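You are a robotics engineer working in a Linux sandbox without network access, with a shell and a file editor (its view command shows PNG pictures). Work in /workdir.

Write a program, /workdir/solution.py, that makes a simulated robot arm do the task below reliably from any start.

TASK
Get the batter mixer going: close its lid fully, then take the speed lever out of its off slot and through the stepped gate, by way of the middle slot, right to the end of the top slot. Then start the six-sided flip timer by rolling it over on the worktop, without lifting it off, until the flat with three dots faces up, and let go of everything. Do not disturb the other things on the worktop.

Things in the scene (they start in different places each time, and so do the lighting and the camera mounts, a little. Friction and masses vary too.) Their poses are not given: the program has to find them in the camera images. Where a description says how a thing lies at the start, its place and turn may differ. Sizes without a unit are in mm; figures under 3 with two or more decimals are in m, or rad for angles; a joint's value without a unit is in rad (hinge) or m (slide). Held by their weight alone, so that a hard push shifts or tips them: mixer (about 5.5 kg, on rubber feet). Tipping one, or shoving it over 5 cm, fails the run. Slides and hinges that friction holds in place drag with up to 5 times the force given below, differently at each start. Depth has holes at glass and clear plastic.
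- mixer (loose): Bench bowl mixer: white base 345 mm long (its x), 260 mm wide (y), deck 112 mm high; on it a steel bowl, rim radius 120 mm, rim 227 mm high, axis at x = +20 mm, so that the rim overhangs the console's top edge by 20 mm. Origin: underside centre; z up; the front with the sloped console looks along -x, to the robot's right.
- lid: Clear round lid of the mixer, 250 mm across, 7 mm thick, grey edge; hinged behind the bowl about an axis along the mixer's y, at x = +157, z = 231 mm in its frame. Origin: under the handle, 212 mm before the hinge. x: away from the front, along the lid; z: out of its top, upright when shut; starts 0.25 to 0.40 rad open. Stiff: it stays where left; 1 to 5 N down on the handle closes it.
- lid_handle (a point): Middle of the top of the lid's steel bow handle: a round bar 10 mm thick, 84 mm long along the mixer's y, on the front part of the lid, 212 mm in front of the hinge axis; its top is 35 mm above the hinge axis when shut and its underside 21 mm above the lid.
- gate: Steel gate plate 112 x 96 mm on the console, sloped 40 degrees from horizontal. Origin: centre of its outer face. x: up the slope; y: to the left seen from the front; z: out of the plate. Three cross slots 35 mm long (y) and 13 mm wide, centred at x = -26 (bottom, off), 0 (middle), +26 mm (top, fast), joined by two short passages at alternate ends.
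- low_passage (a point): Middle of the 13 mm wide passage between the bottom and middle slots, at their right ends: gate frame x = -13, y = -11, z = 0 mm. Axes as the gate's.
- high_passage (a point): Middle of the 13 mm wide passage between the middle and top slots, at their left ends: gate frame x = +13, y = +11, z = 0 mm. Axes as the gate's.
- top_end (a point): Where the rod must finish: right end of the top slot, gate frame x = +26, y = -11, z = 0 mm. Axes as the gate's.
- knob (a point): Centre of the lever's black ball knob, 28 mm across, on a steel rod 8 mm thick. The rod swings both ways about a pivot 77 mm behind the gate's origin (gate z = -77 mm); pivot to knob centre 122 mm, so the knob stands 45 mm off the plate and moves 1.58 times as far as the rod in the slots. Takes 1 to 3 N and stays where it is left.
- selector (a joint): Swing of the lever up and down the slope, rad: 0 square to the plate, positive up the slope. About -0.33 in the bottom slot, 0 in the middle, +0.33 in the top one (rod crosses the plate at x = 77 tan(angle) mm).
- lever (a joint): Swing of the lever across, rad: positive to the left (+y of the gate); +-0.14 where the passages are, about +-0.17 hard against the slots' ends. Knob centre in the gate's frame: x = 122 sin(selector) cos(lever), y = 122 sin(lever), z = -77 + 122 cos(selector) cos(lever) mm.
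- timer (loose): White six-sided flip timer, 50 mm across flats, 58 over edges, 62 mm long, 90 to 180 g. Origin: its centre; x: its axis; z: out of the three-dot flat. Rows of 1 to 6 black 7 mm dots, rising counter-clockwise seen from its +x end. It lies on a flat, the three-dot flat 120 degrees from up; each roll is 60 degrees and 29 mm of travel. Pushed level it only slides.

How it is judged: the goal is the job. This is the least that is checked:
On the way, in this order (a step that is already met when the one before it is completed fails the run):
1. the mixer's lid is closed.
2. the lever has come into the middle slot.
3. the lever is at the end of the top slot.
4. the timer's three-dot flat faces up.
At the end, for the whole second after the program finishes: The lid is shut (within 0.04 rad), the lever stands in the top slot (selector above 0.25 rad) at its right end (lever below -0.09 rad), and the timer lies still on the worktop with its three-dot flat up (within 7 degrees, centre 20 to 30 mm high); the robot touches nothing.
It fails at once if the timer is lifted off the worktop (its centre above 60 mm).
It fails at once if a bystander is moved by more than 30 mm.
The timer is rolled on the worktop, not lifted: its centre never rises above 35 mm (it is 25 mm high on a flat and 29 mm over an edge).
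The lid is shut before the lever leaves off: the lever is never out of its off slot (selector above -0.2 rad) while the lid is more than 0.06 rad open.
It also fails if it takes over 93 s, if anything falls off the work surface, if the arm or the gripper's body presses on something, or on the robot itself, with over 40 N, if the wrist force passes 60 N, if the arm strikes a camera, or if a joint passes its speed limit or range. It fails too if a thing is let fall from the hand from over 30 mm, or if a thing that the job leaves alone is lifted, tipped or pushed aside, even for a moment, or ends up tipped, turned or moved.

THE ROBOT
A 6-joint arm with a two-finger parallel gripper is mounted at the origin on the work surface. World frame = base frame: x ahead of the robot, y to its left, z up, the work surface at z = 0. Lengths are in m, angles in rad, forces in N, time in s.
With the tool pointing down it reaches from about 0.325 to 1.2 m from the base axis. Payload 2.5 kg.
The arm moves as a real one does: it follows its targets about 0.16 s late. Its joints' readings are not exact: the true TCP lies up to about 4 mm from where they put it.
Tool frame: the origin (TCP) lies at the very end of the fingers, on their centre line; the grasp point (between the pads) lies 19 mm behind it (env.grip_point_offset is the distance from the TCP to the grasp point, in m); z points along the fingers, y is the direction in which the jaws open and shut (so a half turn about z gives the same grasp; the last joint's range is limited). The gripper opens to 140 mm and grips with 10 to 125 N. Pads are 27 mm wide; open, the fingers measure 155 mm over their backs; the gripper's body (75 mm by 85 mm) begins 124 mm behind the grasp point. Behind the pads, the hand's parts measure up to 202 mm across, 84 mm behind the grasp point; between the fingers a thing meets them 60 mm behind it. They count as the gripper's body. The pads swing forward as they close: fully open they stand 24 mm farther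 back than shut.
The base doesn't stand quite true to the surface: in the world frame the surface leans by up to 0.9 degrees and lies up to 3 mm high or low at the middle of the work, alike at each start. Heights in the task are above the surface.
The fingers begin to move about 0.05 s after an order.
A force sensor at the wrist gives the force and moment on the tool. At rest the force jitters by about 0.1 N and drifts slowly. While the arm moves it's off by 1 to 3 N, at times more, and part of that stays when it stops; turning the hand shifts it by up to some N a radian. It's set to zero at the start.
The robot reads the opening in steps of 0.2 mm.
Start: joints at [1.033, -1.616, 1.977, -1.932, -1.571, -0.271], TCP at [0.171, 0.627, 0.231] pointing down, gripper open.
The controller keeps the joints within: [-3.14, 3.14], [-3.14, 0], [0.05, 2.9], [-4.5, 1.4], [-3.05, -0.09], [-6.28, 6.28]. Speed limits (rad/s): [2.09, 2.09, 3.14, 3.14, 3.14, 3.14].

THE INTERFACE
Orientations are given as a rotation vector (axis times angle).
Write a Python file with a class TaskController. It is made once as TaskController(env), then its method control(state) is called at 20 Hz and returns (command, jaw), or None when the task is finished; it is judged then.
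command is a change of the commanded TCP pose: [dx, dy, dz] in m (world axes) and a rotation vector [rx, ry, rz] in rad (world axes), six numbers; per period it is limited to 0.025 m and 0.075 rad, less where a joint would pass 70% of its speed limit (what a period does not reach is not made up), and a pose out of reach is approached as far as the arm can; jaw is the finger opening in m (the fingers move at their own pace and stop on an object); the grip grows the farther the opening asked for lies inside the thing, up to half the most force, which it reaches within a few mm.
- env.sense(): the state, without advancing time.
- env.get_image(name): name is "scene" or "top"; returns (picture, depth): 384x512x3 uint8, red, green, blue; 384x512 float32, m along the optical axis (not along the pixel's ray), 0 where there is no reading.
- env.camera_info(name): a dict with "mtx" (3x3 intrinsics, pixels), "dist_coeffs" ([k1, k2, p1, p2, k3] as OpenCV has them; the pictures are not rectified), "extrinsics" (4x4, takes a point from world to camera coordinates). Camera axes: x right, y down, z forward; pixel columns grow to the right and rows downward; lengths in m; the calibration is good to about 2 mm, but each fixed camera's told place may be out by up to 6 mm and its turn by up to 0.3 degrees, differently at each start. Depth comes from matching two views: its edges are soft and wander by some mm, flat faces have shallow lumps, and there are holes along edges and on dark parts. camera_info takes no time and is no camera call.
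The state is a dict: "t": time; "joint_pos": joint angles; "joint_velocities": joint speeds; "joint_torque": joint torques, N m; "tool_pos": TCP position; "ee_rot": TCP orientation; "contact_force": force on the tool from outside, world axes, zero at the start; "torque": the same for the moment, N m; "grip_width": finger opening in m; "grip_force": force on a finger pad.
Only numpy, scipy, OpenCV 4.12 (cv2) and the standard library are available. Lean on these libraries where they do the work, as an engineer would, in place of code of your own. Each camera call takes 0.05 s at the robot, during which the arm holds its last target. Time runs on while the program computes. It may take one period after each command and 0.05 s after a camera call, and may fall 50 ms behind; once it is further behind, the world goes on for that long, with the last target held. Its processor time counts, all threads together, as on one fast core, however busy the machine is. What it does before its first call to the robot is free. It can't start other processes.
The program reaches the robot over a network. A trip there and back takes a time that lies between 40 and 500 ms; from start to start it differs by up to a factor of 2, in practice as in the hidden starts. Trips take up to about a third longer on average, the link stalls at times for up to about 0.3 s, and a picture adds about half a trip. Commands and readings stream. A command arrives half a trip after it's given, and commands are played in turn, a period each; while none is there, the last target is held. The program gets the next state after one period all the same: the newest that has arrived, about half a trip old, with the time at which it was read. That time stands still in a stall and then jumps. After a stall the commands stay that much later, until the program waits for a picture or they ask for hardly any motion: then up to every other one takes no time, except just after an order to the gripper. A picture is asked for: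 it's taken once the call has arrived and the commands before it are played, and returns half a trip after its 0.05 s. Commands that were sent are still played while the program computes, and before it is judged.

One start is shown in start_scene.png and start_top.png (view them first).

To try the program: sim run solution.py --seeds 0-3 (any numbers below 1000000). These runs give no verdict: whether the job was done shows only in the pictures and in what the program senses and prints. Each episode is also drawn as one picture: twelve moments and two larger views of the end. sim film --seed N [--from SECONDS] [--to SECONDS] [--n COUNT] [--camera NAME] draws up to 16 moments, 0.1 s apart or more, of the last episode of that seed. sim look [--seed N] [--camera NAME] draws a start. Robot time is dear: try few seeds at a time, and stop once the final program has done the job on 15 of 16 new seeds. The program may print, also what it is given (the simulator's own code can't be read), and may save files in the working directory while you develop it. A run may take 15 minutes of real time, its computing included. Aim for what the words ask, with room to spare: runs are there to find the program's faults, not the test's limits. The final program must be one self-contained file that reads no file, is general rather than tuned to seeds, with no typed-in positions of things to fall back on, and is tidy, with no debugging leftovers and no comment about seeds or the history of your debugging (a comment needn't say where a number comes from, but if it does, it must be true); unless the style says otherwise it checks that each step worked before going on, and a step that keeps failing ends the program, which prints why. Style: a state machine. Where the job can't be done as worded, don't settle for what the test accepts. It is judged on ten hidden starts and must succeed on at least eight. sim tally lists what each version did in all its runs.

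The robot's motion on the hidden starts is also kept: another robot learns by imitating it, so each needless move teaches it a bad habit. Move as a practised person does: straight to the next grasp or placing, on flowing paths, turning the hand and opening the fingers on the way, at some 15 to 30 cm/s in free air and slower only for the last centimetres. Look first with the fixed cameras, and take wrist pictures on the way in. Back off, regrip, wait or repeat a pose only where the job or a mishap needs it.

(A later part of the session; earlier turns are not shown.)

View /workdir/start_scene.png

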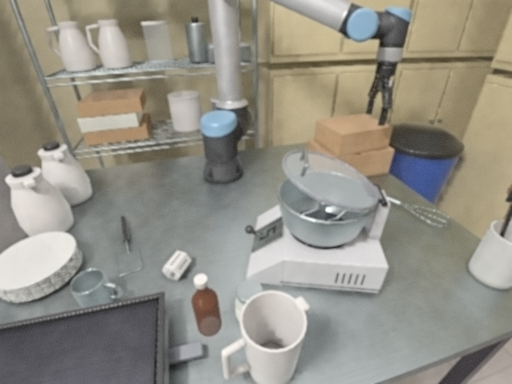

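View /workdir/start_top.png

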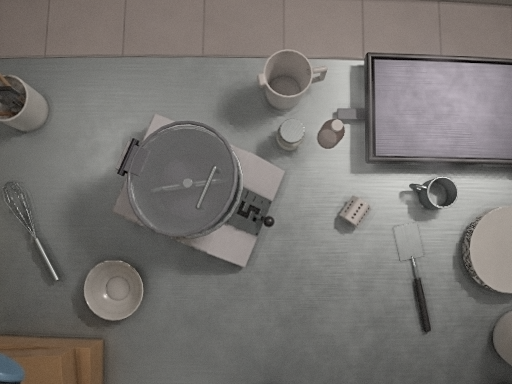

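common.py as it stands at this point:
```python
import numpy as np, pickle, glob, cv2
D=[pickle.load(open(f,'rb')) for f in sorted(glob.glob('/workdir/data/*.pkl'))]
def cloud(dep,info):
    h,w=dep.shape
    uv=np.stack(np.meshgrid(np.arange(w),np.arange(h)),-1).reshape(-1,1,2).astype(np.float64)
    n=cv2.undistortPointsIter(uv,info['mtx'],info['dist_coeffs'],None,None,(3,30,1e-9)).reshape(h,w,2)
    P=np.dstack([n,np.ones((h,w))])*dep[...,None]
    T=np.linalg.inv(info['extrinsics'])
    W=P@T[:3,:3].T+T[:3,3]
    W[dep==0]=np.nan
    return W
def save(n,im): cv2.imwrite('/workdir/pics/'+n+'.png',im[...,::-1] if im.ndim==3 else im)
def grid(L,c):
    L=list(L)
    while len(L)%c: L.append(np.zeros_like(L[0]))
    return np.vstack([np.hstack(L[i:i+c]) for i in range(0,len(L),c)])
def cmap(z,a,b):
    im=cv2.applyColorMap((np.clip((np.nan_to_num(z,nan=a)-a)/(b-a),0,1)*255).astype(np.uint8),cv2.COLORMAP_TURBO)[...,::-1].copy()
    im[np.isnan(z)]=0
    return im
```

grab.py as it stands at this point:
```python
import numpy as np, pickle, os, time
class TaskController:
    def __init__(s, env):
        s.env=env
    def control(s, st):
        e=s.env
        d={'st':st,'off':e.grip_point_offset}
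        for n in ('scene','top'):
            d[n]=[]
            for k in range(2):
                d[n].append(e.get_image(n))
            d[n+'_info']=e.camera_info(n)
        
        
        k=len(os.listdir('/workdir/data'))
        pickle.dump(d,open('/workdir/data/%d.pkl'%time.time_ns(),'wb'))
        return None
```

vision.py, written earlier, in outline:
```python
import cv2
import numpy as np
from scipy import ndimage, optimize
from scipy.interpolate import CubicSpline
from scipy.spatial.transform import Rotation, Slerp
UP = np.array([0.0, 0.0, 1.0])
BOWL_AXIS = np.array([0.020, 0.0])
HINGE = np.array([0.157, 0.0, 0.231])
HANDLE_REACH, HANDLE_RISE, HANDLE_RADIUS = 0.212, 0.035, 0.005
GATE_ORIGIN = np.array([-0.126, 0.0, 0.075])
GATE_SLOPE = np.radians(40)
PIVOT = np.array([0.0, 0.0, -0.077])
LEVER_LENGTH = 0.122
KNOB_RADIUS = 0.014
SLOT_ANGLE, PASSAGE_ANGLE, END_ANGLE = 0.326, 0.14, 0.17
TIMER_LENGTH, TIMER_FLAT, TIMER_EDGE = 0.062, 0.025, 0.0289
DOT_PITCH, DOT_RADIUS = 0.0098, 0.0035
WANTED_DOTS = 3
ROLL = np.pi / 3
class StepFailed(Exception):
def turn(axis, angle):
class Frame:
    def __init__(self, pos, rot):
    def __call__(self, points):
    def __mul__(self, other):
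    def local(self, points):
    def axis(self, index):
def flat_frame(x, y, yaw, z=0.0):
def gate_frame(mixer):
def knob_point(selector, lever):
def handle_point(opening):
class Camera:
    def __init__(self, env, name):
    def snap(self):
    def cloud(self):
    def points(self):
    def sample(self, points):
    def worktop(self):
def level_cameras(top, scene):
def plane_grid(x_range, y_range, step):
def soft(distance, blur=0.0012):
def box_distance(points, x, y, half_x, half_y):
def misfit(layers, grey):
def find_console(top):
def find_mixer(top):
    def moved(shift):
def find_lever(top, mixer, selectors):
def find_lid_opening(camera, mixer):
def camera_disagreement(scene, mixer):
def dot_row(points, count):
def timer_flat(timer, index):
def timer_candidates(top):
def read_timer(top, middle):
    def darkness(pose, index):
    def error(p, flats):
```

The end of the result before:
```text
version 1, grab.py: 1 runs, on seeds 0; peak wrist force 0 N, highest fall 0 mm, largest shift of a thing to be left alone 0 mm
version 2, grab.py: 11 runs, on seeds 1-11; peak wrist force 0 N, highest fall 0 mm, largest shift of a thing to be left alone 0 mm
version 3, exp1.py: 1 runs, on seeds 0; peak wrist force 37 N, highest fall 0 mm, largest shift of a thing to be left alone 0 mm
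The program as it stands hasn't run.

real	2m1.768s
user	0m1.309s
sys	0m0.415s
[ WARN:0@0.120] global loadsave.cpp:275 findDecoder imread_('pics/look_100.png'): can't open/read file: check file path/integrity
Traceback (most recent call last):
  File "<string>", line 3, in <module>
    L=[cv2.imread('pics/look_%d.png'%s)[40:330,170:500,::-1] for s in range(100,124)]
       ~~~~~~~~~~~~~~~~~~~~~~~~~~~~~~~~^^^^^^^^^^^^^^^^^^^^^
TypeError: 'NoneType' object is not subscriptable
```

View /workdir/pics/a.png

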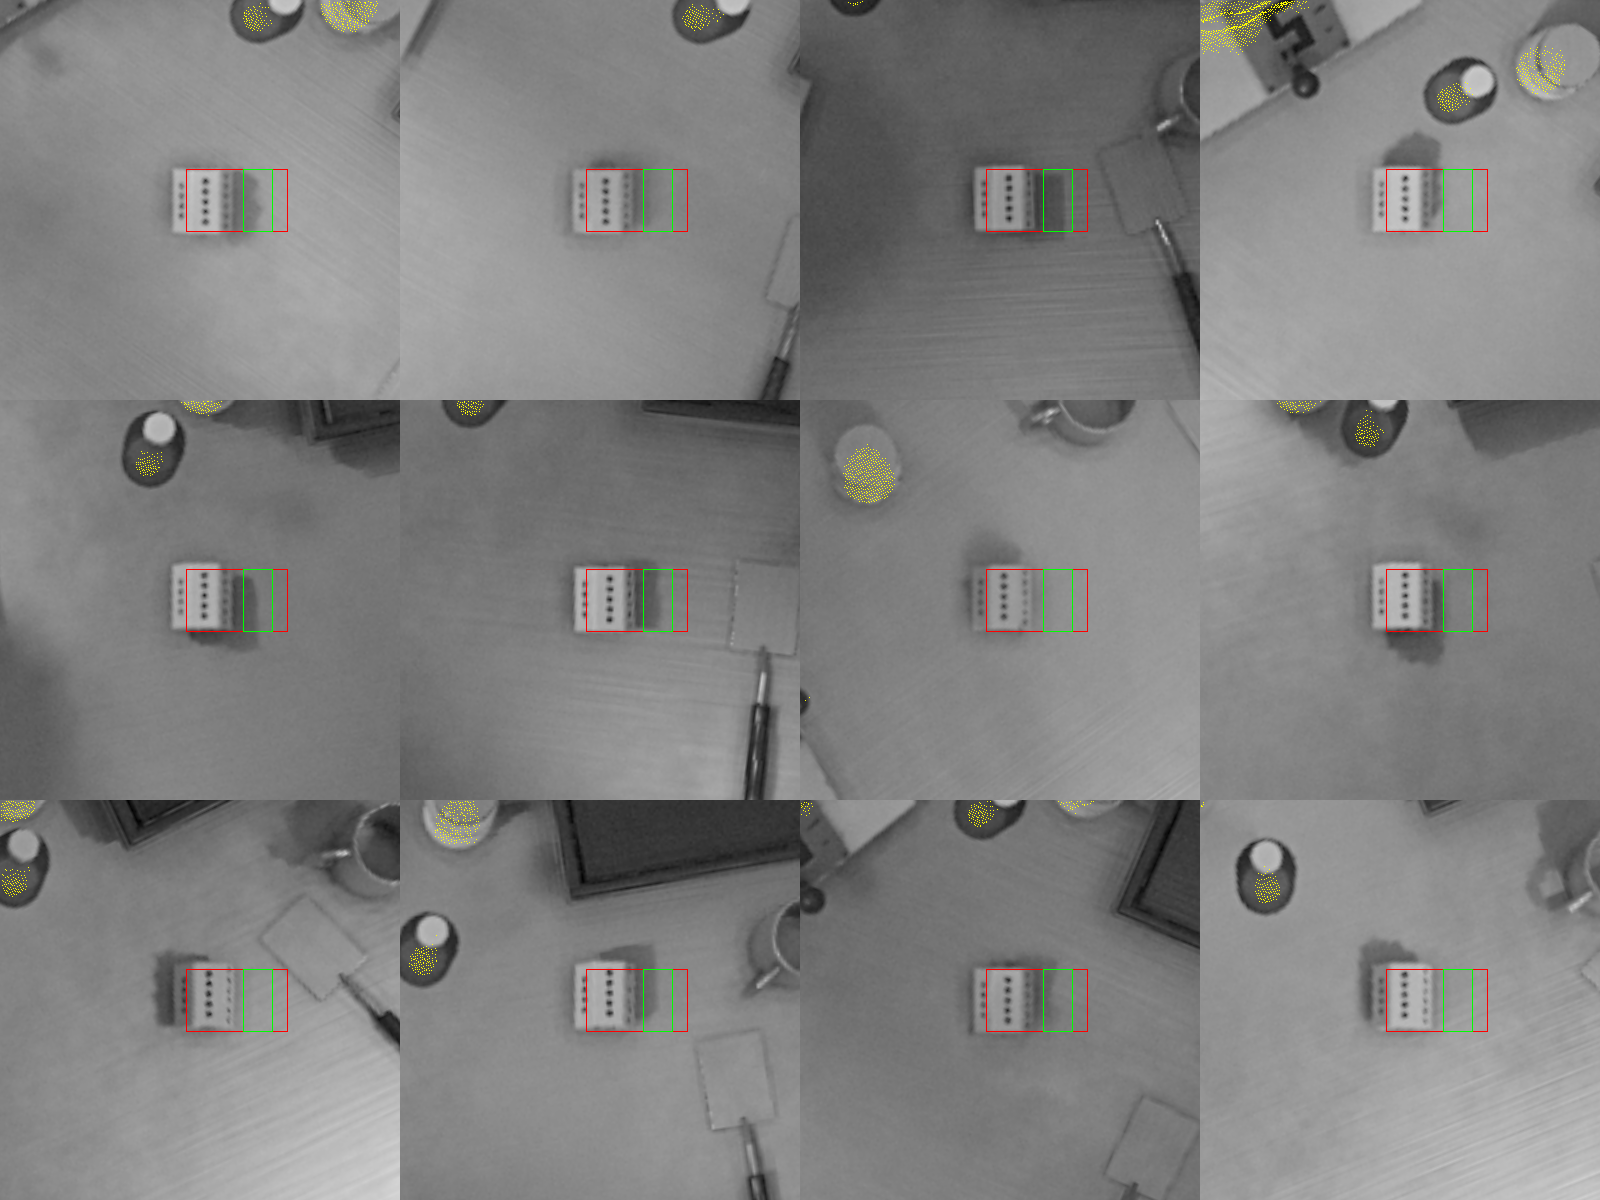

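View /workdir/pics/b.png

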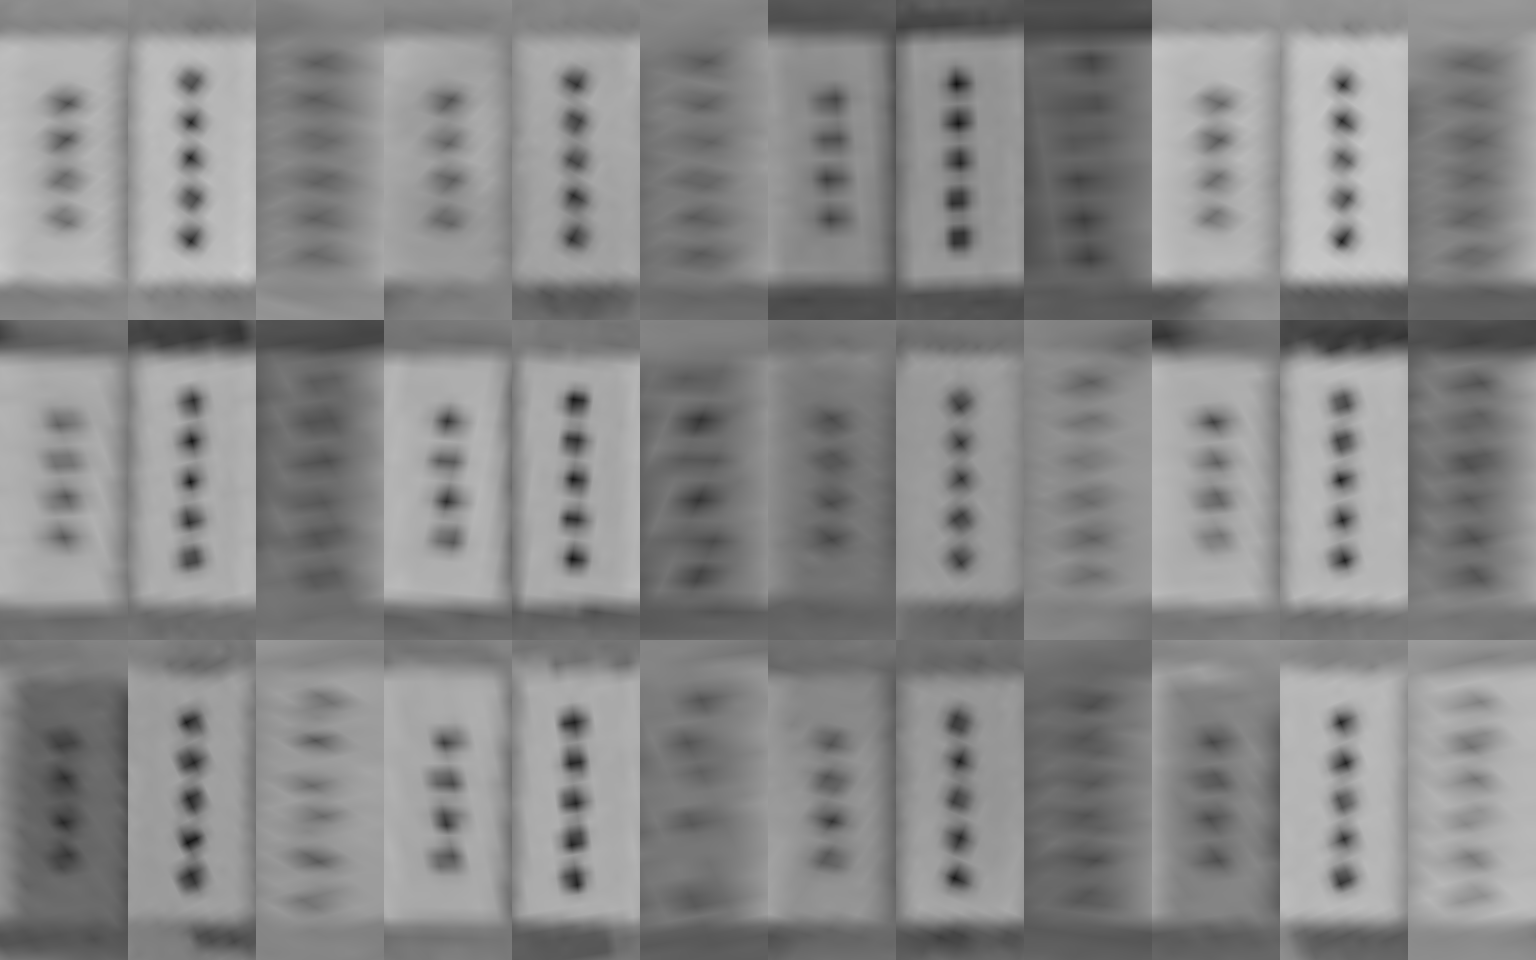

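```bash
cd /workdir; ls pics; python3 -c "
from common import *
import re
F=sorted(glob.glob('pics/look_*.png'),key=lambda f:int(re.findall(r'\d+',f)[0]))[2:]
L=[cv2.imread(f)[40:330,170:500,::-1] for f in F]
save('b',grid(L,6))"
```

View /workdir/pics/b.png

```text
a.png
b.png
dep.png
film_13_0.png
look_1.png
look_10.png
look_11.png
look_12.png
look_13.png
look_14.png
look_15.png
look_16.png
look_17.png
look_18.png
look_19.png
look_2.png
look_20.png
look_21.png
look_22.png
look_23.png
look_24.png
look_25.png
look_26.png
look_3.png
look_4.png
look_5.png
look_6.png
look_7.png
look_8.png
look_9.png
scenes.png
tops.png
```

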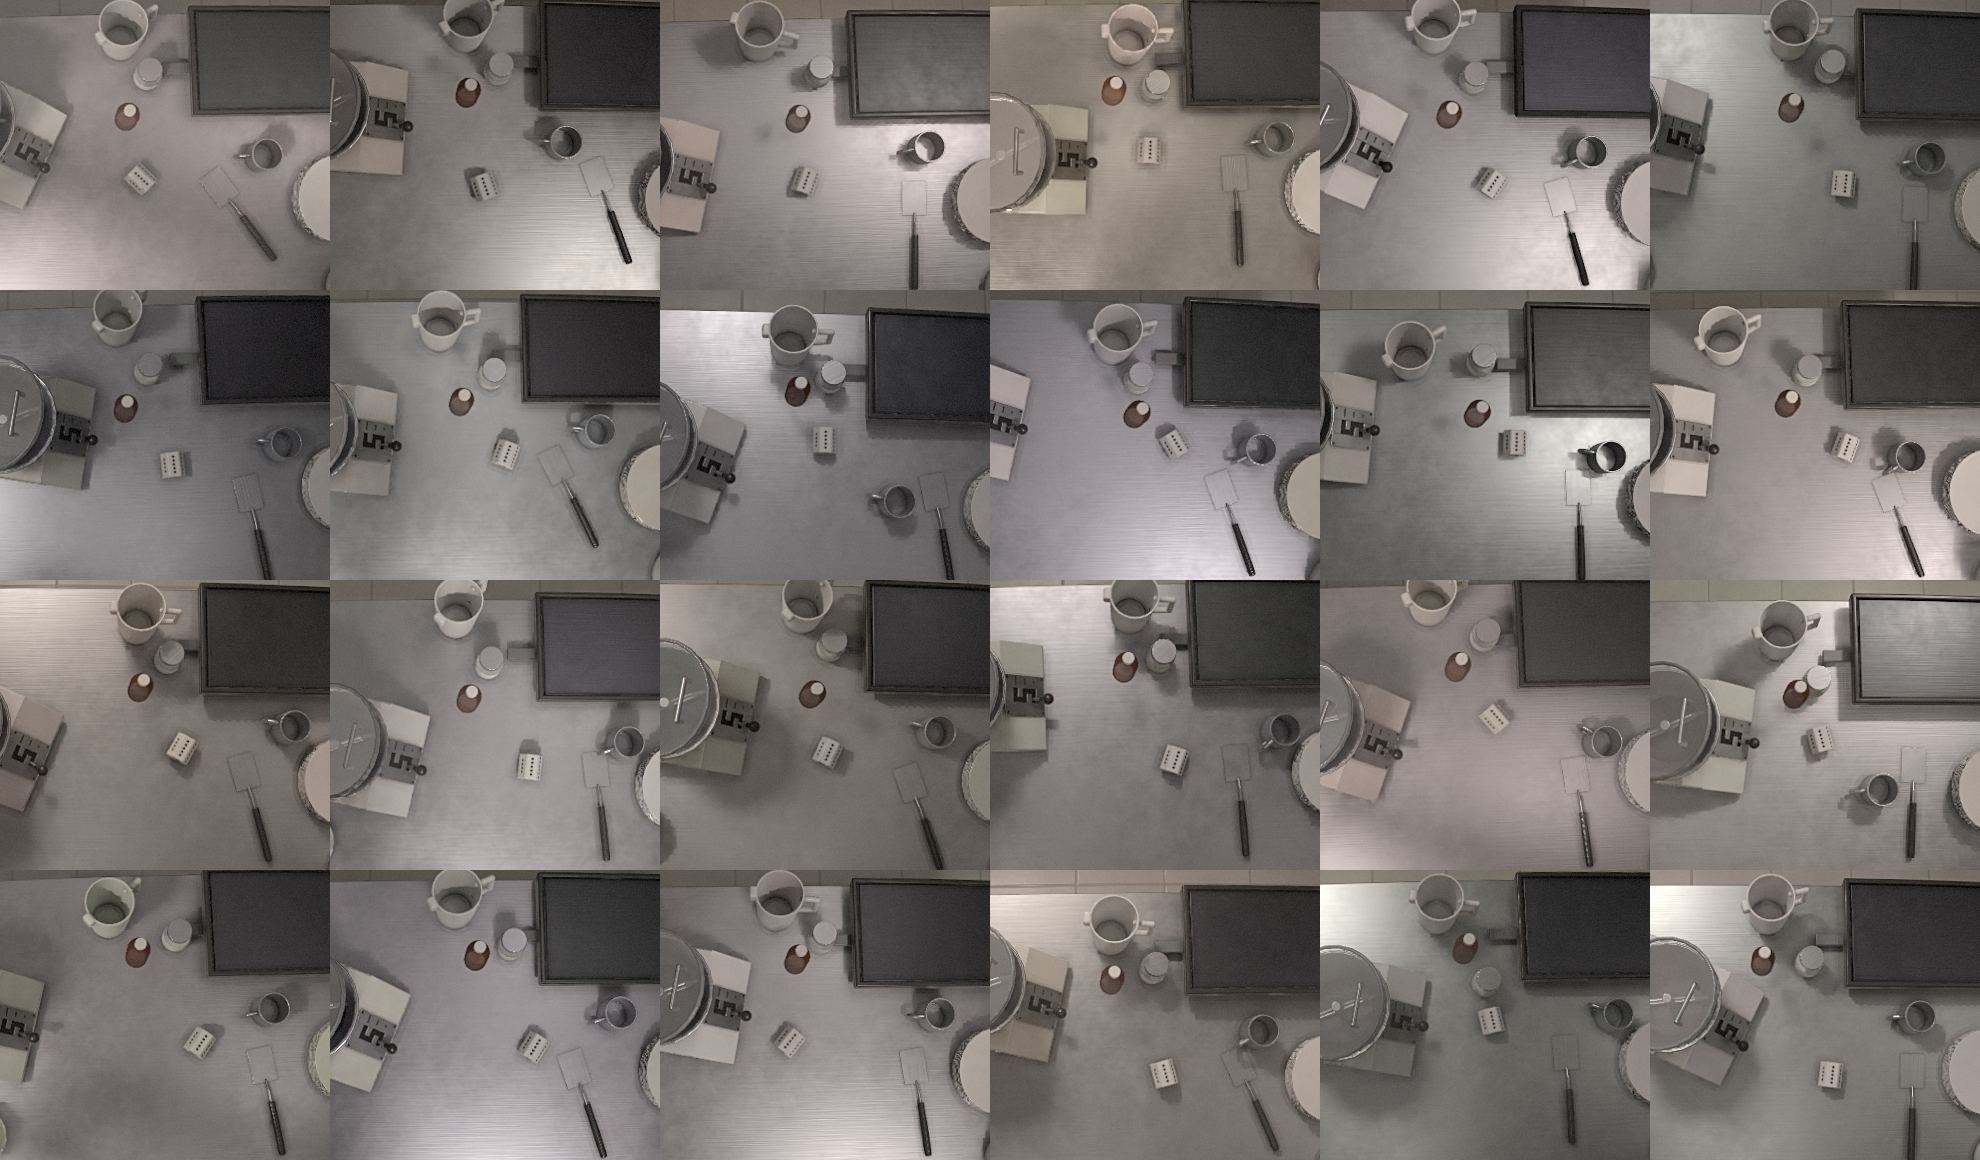

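```bash
cd /workdir; for s in 106 107 109 110 111 117 119 122; do sim run grab.py --seeds $s-$s | head -1; done
cat > t6.py <<'E'
from common import D,save,grid,cmap
from vision import *
class Env:
    def __init__(s,d,k=0): s.d=d;s.k=k
    def camera_info(s,n): return s.d[n+'_info']
    def get_image(s,n): return s.d[n][s.k]
L=[];M=[]
for i,d in enumerate(D):
    e=Env(d);top=Camera(e,'top');sc=Camera(e,'scene');top.snap();sc.snap()
    level_cameras(top,sc);tm,c=find_timer(top);m=find_mixer(top)
    print(i,c,read_timer.q,find_mixer.q)
    g=plane_grid((-.15,.15),(-.2,.1),.002)[::-1,::-1]
    v=np.log(top.sample(tm(g-UP*.025))+10).astype(np.float32)
    best=np.zeros_like(v)
    for a in range(0,180,10):
        k=np.zeros((17,17),np.float32);k[8]=1/17
        k=cv2.warpAffine(k,cv2.getRotationMatrix2D((8,8),a,1),(17,17))
        s=cv2.filter2D(v,-1,k/k.sum())
        n=2*np.array([np.cos(np.radians(a)),np.sin(np.radians(a))])
        A,B=[ndimage.shift(s,sg*n,order=1,mode='nearest')-s for sg in(1,-1)]
        r=np.minimum(A,B)
        r=r-2*cv2.blur(np.maximum(r,0),(21,21))
        best=np.maximum(best,r)
    im=np.hstack([np.exp(v)-10,np.clip(best*255/.08,0,255)]).astype(np.uint8)
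    im=cv2.cvtColor(im,cv2.COLOR_GRAY2RGB); im[:,150:][best>.03]=(255,0,0)
    cv2.rectangle(im,(150+50+21,75-15),(150+50+36,75+15),(0,255,0),1)
    L.append(cv2.resize(im,None,fx=1.6,fy=1.6))
    if i>=12:
      row=[]
      for cam in(top,sc):
        rng=cv2.morphologyEx(cam.depth,cv2.MORPH_GRADIENT,np.ones((3,3)))
        P=cam.cloud()[(cam.depth>0)&((rng<.02)|(cam is top))];P=tm.local(P)+UP*.025;P=P[(abs(P[:,:2]).max(1)<.25)&(P[:,2]>.012)]
        H=np.zeros((125,125));np.maximum.at(H,tuple(((.25-P[:,:2])/.004).astype(int).T),P[:,2]);row.append(H)
      M.append(cv2.resize(cmap(np.hstack(row),0,.2),None,fx=3,fy=3,interpolation=0))
    P=top.points();k=(P[:,0]<.25)&(P[:,1]>.38)&(P[:,1]<.55);print('box',np.percentile(P[k,2],[50,90]))
save('a',grid(L,4));save('b',grid(M,2))
E
python3 t6.py
```

View /workdir/pics/a.png

View /workdir/pics/b.png

```text
seed 106: ran (1.93 s)
seed 107: ran (1.77 s)
seed 109: ran (1.87 s)
seed 110: ran (1.76 s)
seed 111: ran (1.82 s)
seed 117: ran (1.82 s)
seed 119: ran (1.76 s)
seed 122: ran (1.77 s)
0 5 ([np.float64(0.4), np.float64(0.62)], array([0.7 , 0.3 , 0.76])) 0.313219648564127
Traceback (most recent call last):
  File "/workdir/t6.py", line 25, in <module>
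    im=cv2.cvtColor(im,cv2.COLOR_GRAY2RGB); im[:,150:][best>.03]=(255,0,0)
                                            ~~~~~~~~~~^^^^^^^^^^
IndexError: boolean index did not match indexed array along axis 1; size of axis is 152 but size of corresponding boolean axis is 151
```

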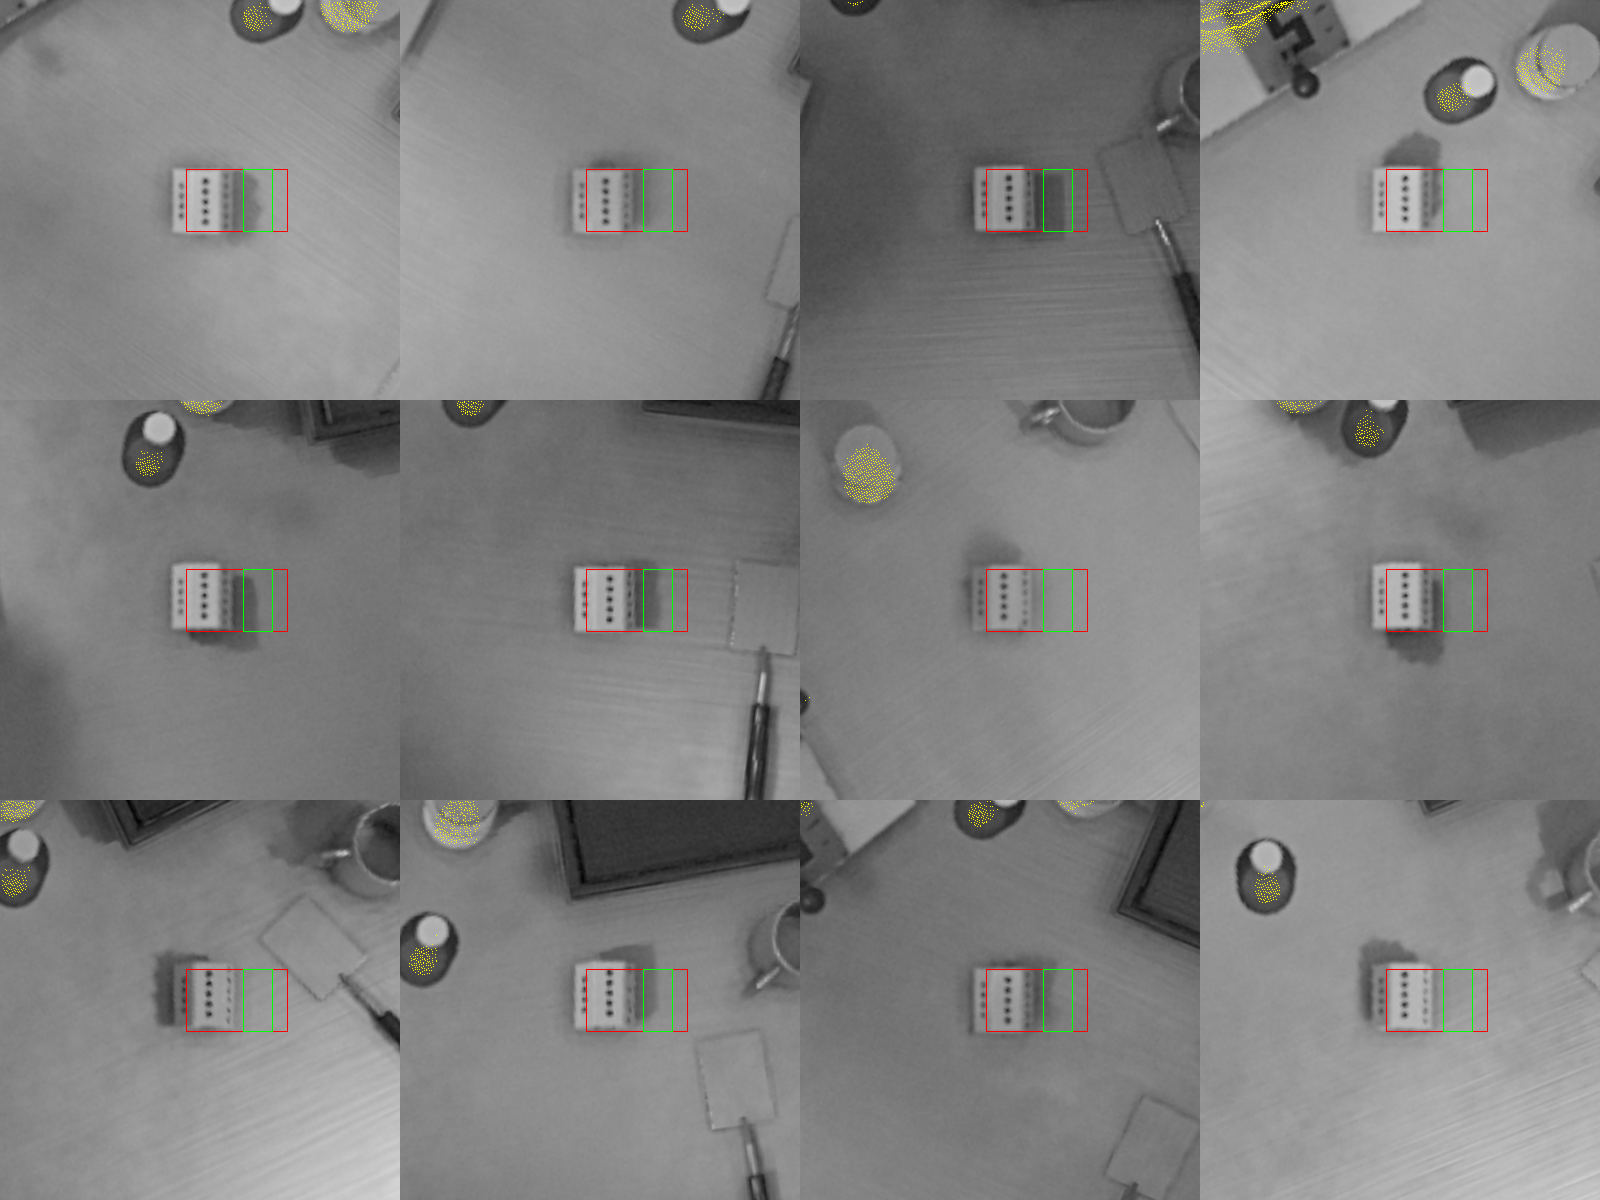

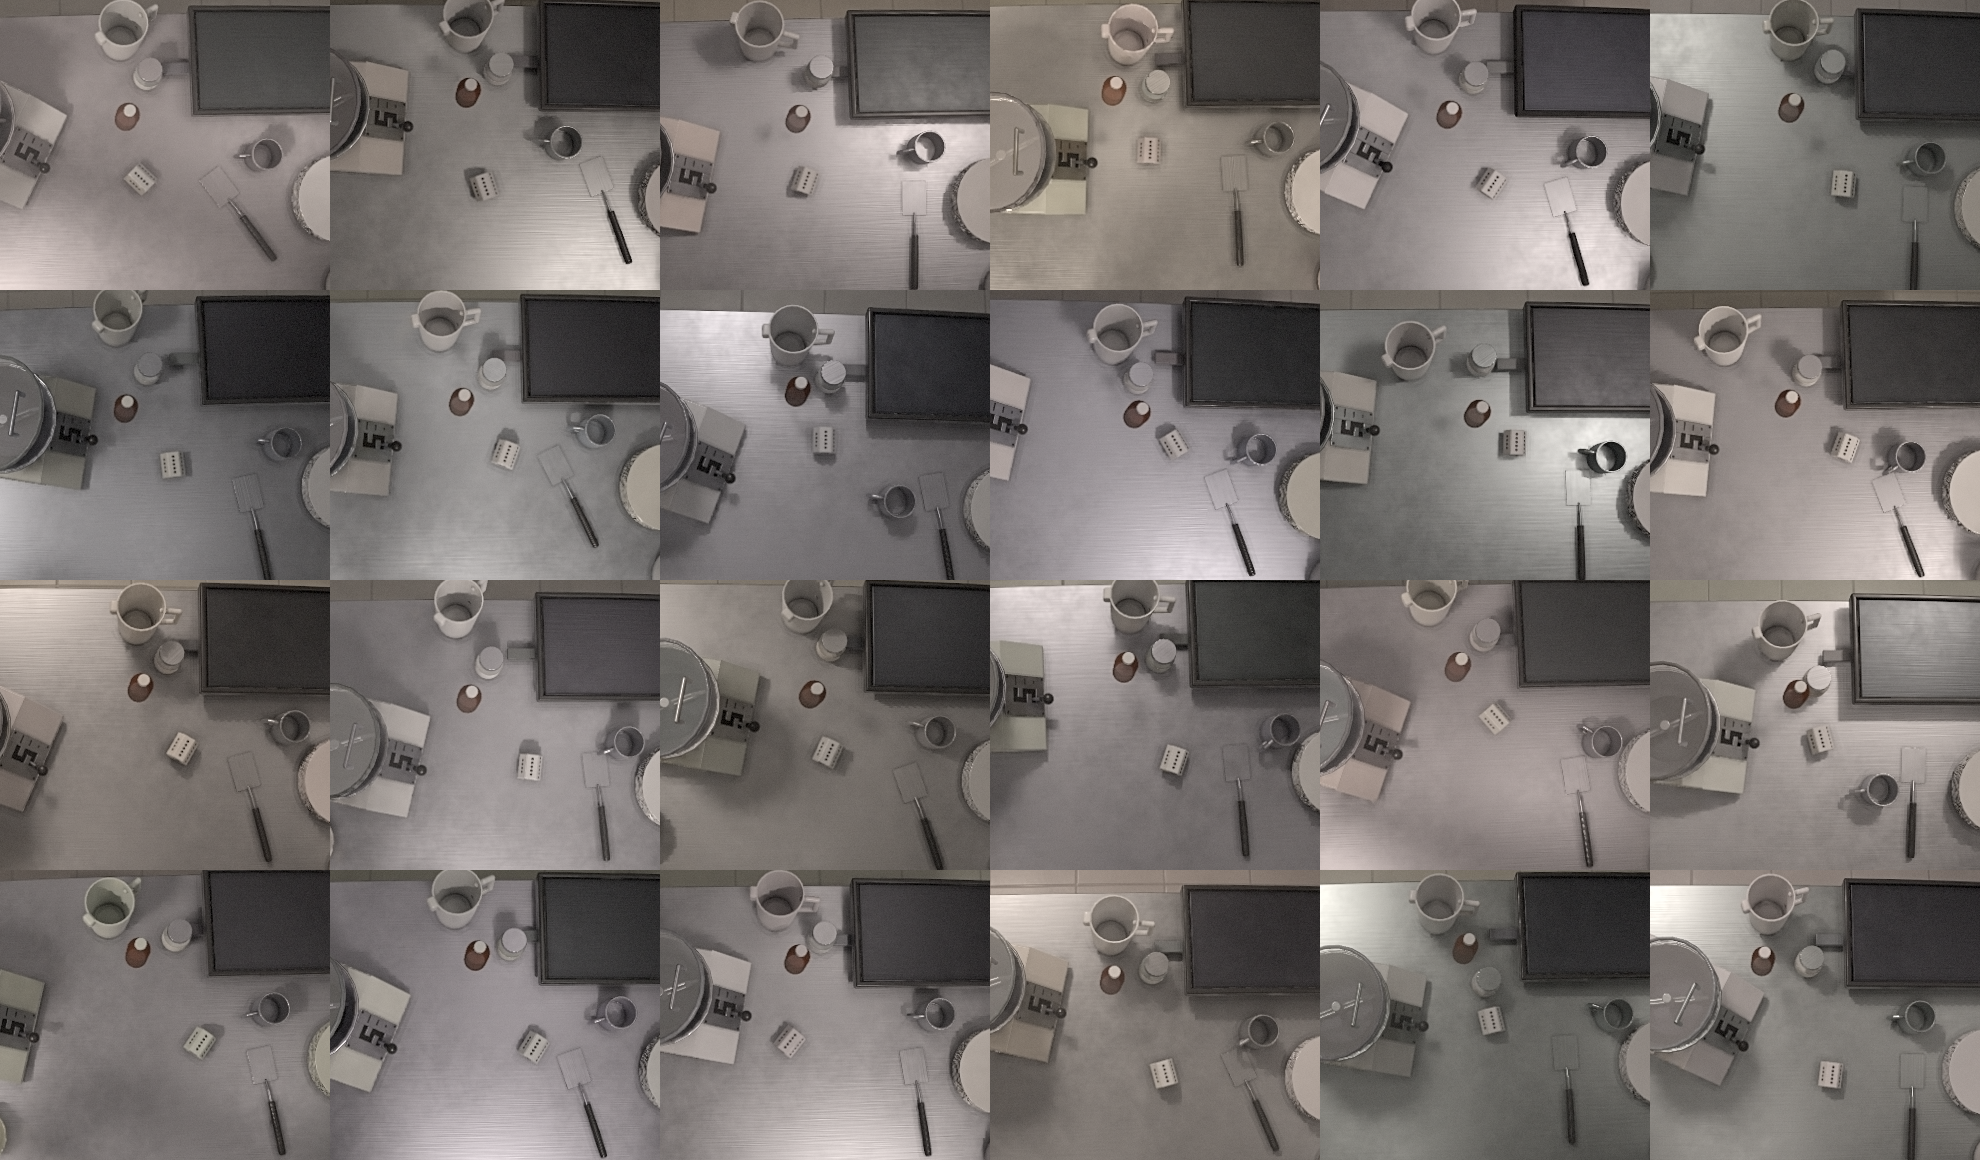

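```bash
cd /workdir; sed -i 's/(-.2,.1),.002/(-.2,.099),.002/' t6.py; python3 t6.py
```

View /workdir/pics/a.png

View /workdir/pics/b.png

```text
0 5 ([np.float64(0.4), np.float64(0.62)], array([0.7 , 0.3 , 0.76])) 0.313219648564127
box [0.09054445 0.2193131 ]
1 5 ([np.float64(0.4), np.float64(0.63)], array([0.7 , 0.36, 0.75])) 0.2792294737880182
box [0.08038095 0.22009265]
2 5 ([np.float64(0.39), np.float64(0.64)], array([0.71, 0.41, 0.75])) 0.3831101699397417
box [0.11202302 0.22162337]
3 5 ([np.float64(0.43), np.float64(0.62)], array([0.7 , 0.29, 0.77])) 0.2701194945575962
box [0.10444722 0.22046971]
4 5 ([np.float64(0.62), np.float64(0.42)], array([0.35, 0.27, 0.58])) 0.2968137943501197
box [0.1210151  0.22673679]
5 5 ([np.float64(0.42), np.float64(0.6)], array([0.7 , 0.31, 0.69])) 0.29596362628495315
box [0.10033388 0.21970874]
6 5 ([np.float64(0.65), np.float64(0.43)], array([0.36, 0.23, 0.61])) 0.273899191811936
box [0.09436708 0.21926315]
7 5 ([np.float64(0.62), np.float64(0.41)], array([0.36, 0.28, 0.55])) 0.30969163910046393
box [0.11397595 0.22178278]
8 5 ([np.float64(0.64), np.float64(0.43)], array([0.31, 0.27, 0.62])) 0.28330543317646123
box [0.11367757 0.22148789]
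9 5 ([np.float64(0.67), np.float64(0.48)], array([0.27, 0.31, 0.73])) 0.31231322740789225
box [0.0909     0.21884624]
10 5 ([np.float64(0.4), np.float64(0.61)], array([0.71, 0.34, 0.72])) 0.2596847961284939
box [0.12000426 0.22300502]
11 5 ([np.float64(0.59), np.float64(0.42)], array([0.39, 0.26, 0.55])) 0.2857838046928799
box [0.10309173 0.22168089]
12 5 ([np.float64(0.41), np.float64(0.6)], array([0.67, 0.28, 0.75])) 0.3304118402855252
box [0.10431616 0.2197034 ]
13 5 ([np.float64(0.6), np.float64(0.41)], array([0.38, 0.26, 0.53])) 0.30059003420565533
box [0.11970522 0.22280112]
14 5 ([np.float64(0.67), np.float64(0.67)], array([0.35, 0.91, 0.62])) 0.2615349603997784
box [0.11757454 0.22292746]
15 5 ([np.float64(0.38), np.float64(0.55)], array([0.64, 0.23, 0.67])) 0.3491915337719912
box [0.08019133 0.21869309]
16 5 ([np.float64(0.76), np.float64(0.78)], array([0.29, 0.87, 0.99])) 0.24282611535702406
box [0.09782069 0.21938555]
17 5 ([np.float64(0.4), np.float64(0.6)], array([0.7 , 0.31, 0.69])) 0.33986332372011024
box [0.07281168 0.21834459]
18 5 ([np.float64(0.62), np.float64(0.39)], array([0.3 , 0.25, 0.55])) 0.2850084469720241
box [0.09972575 0.22087799]
19 5 ([np.float64(0.42), np.float64(0.62)], array([0.65, 0.36, 0.78])) 0.2671740244983392
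box [0.11012508 0.22256817]
```

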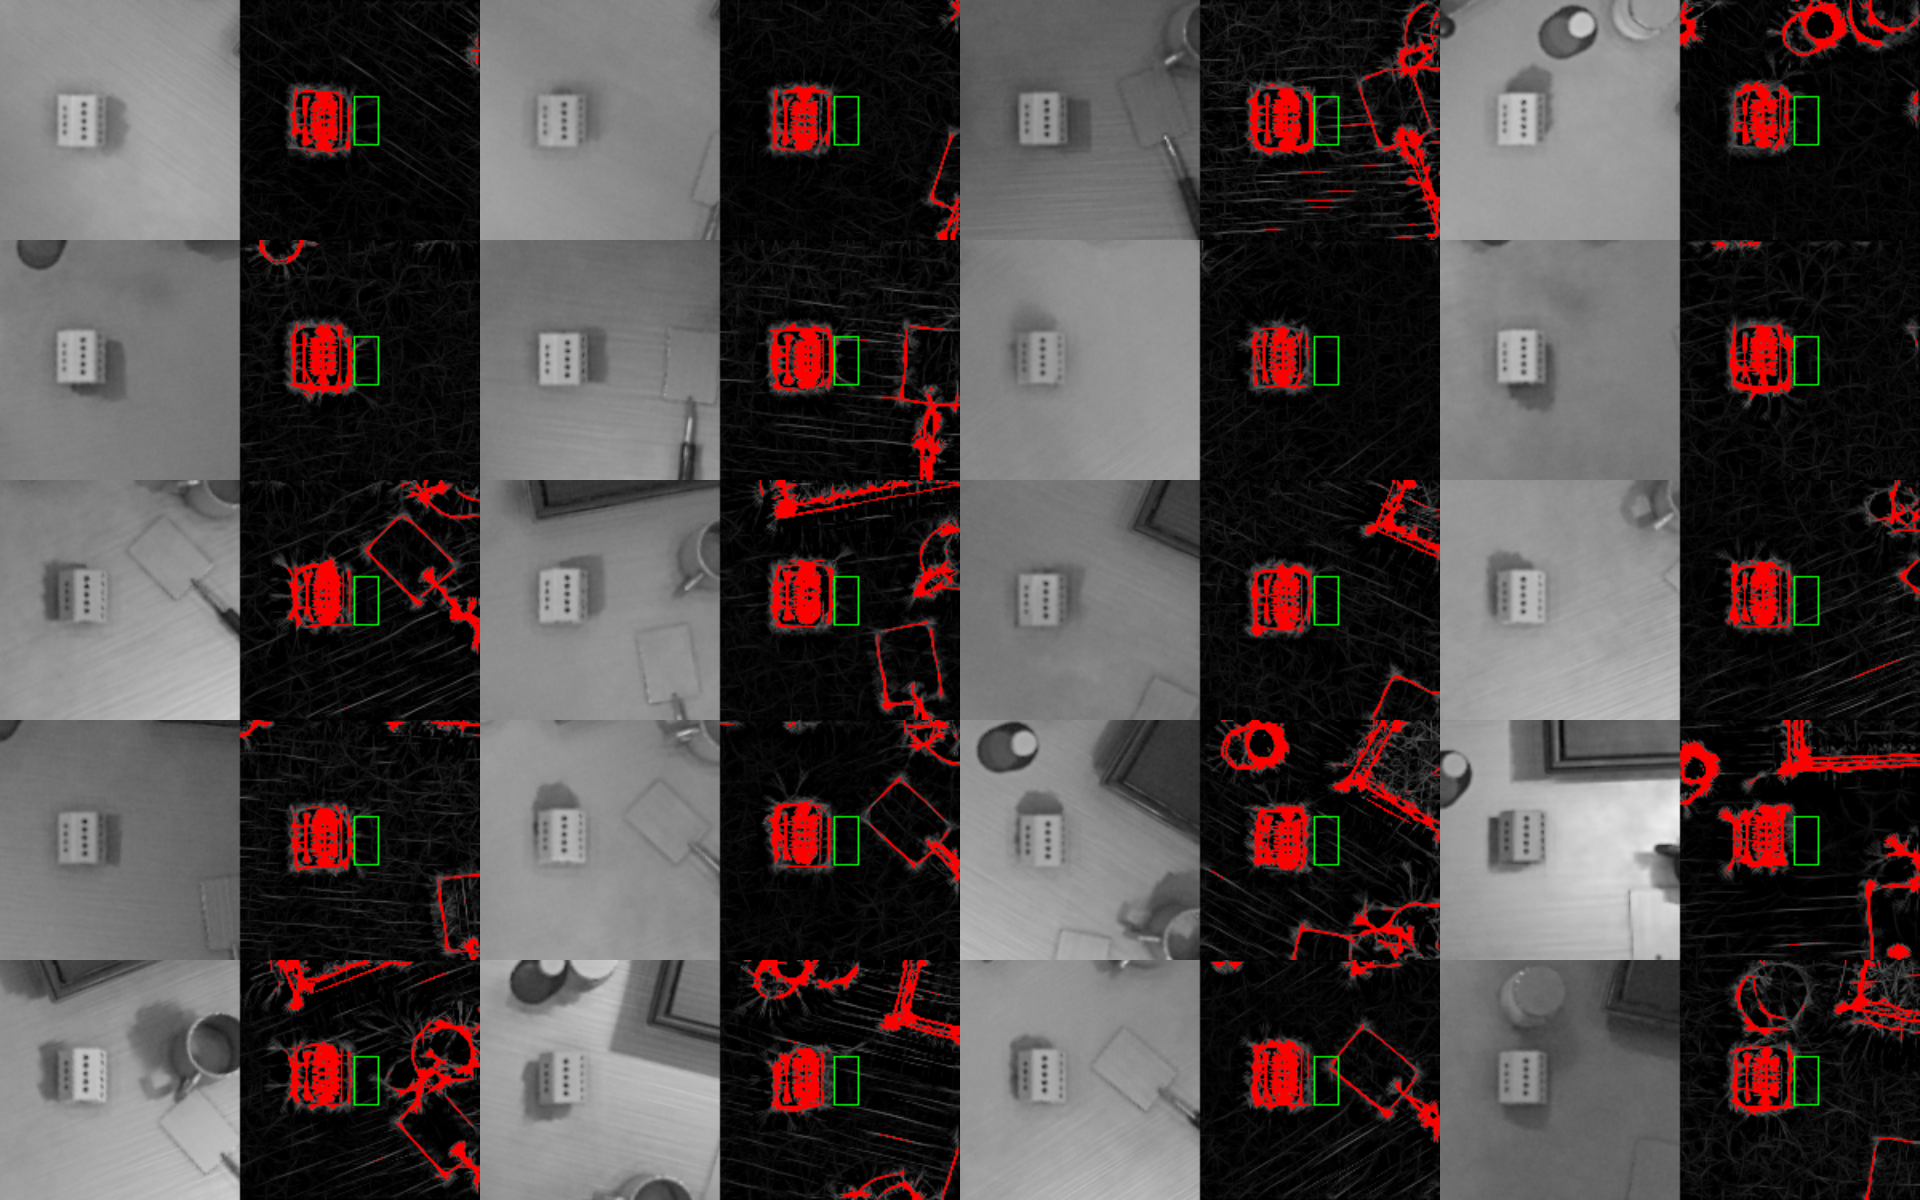

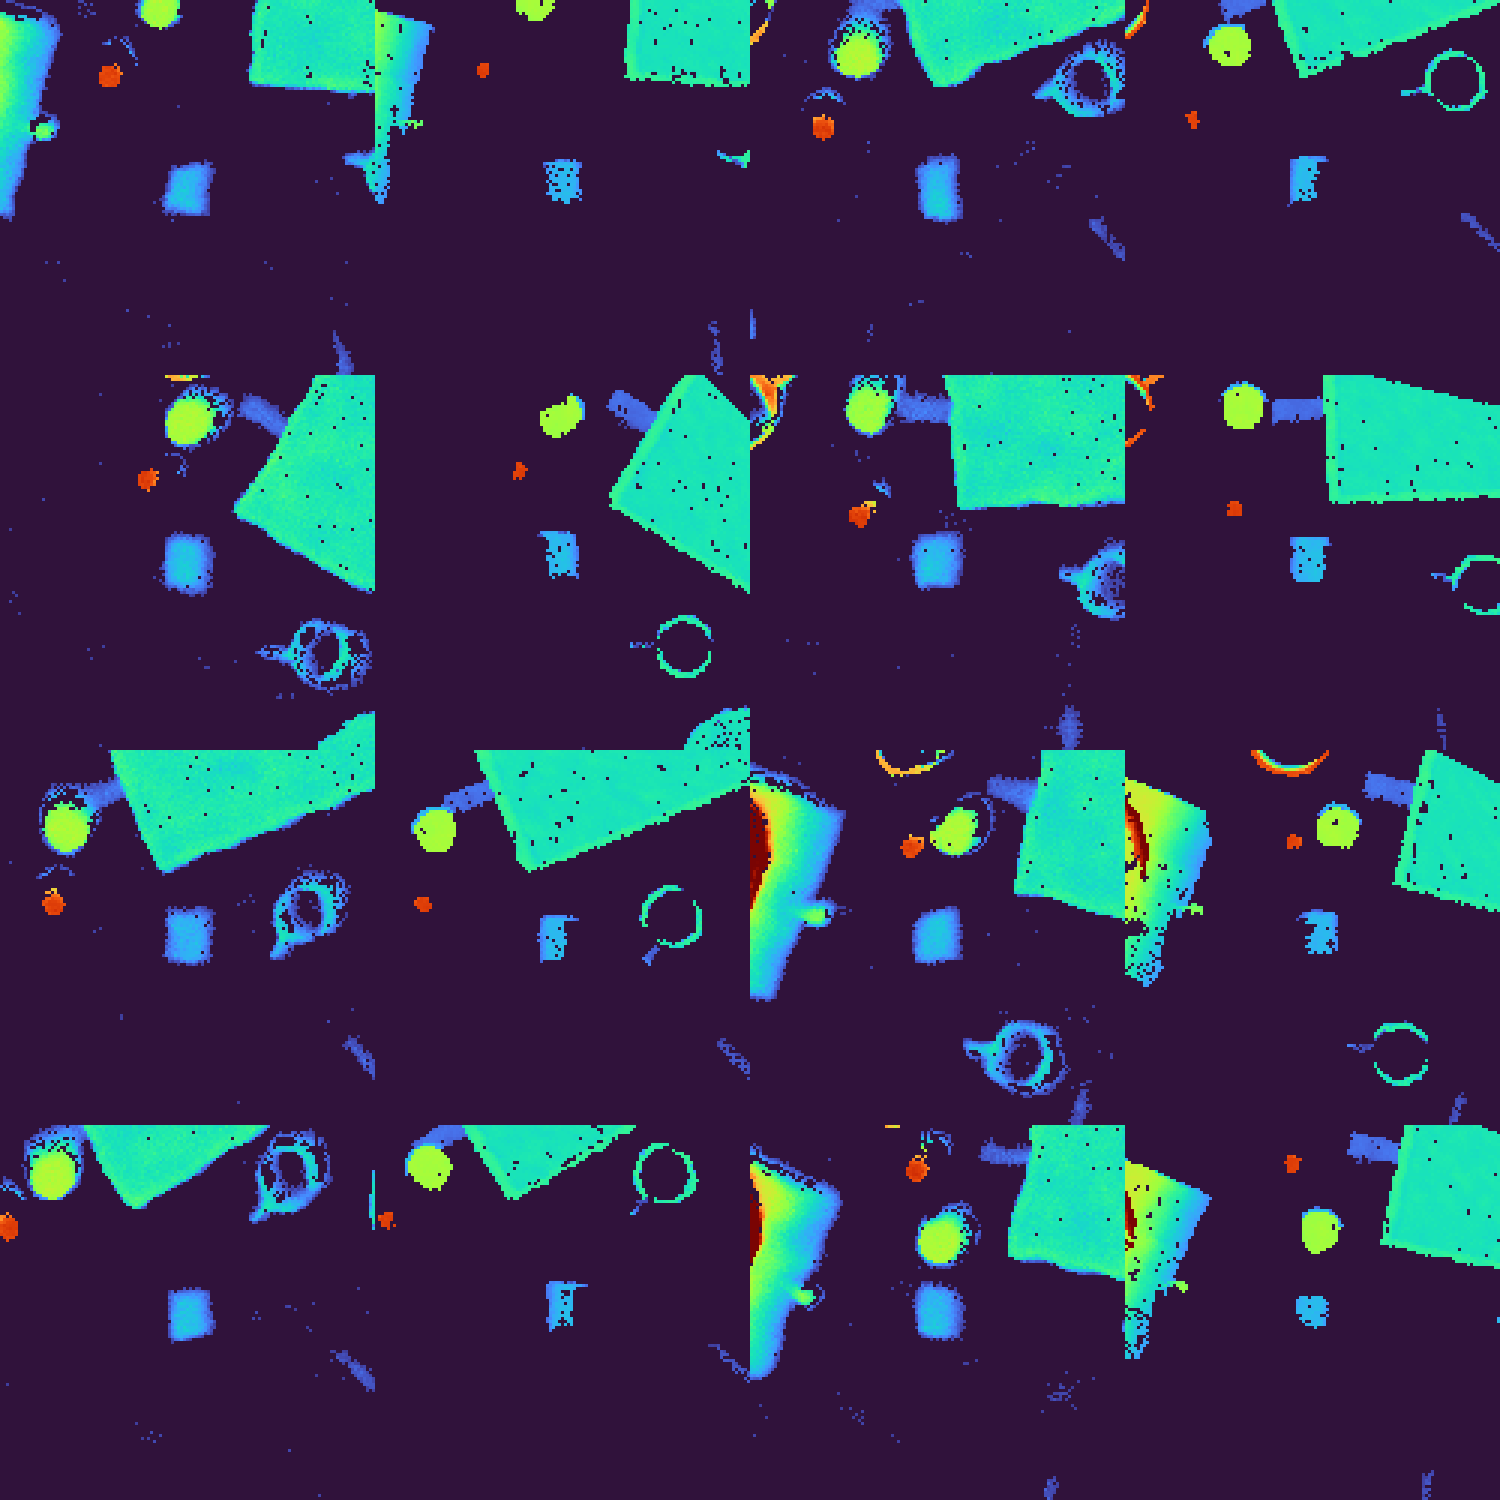

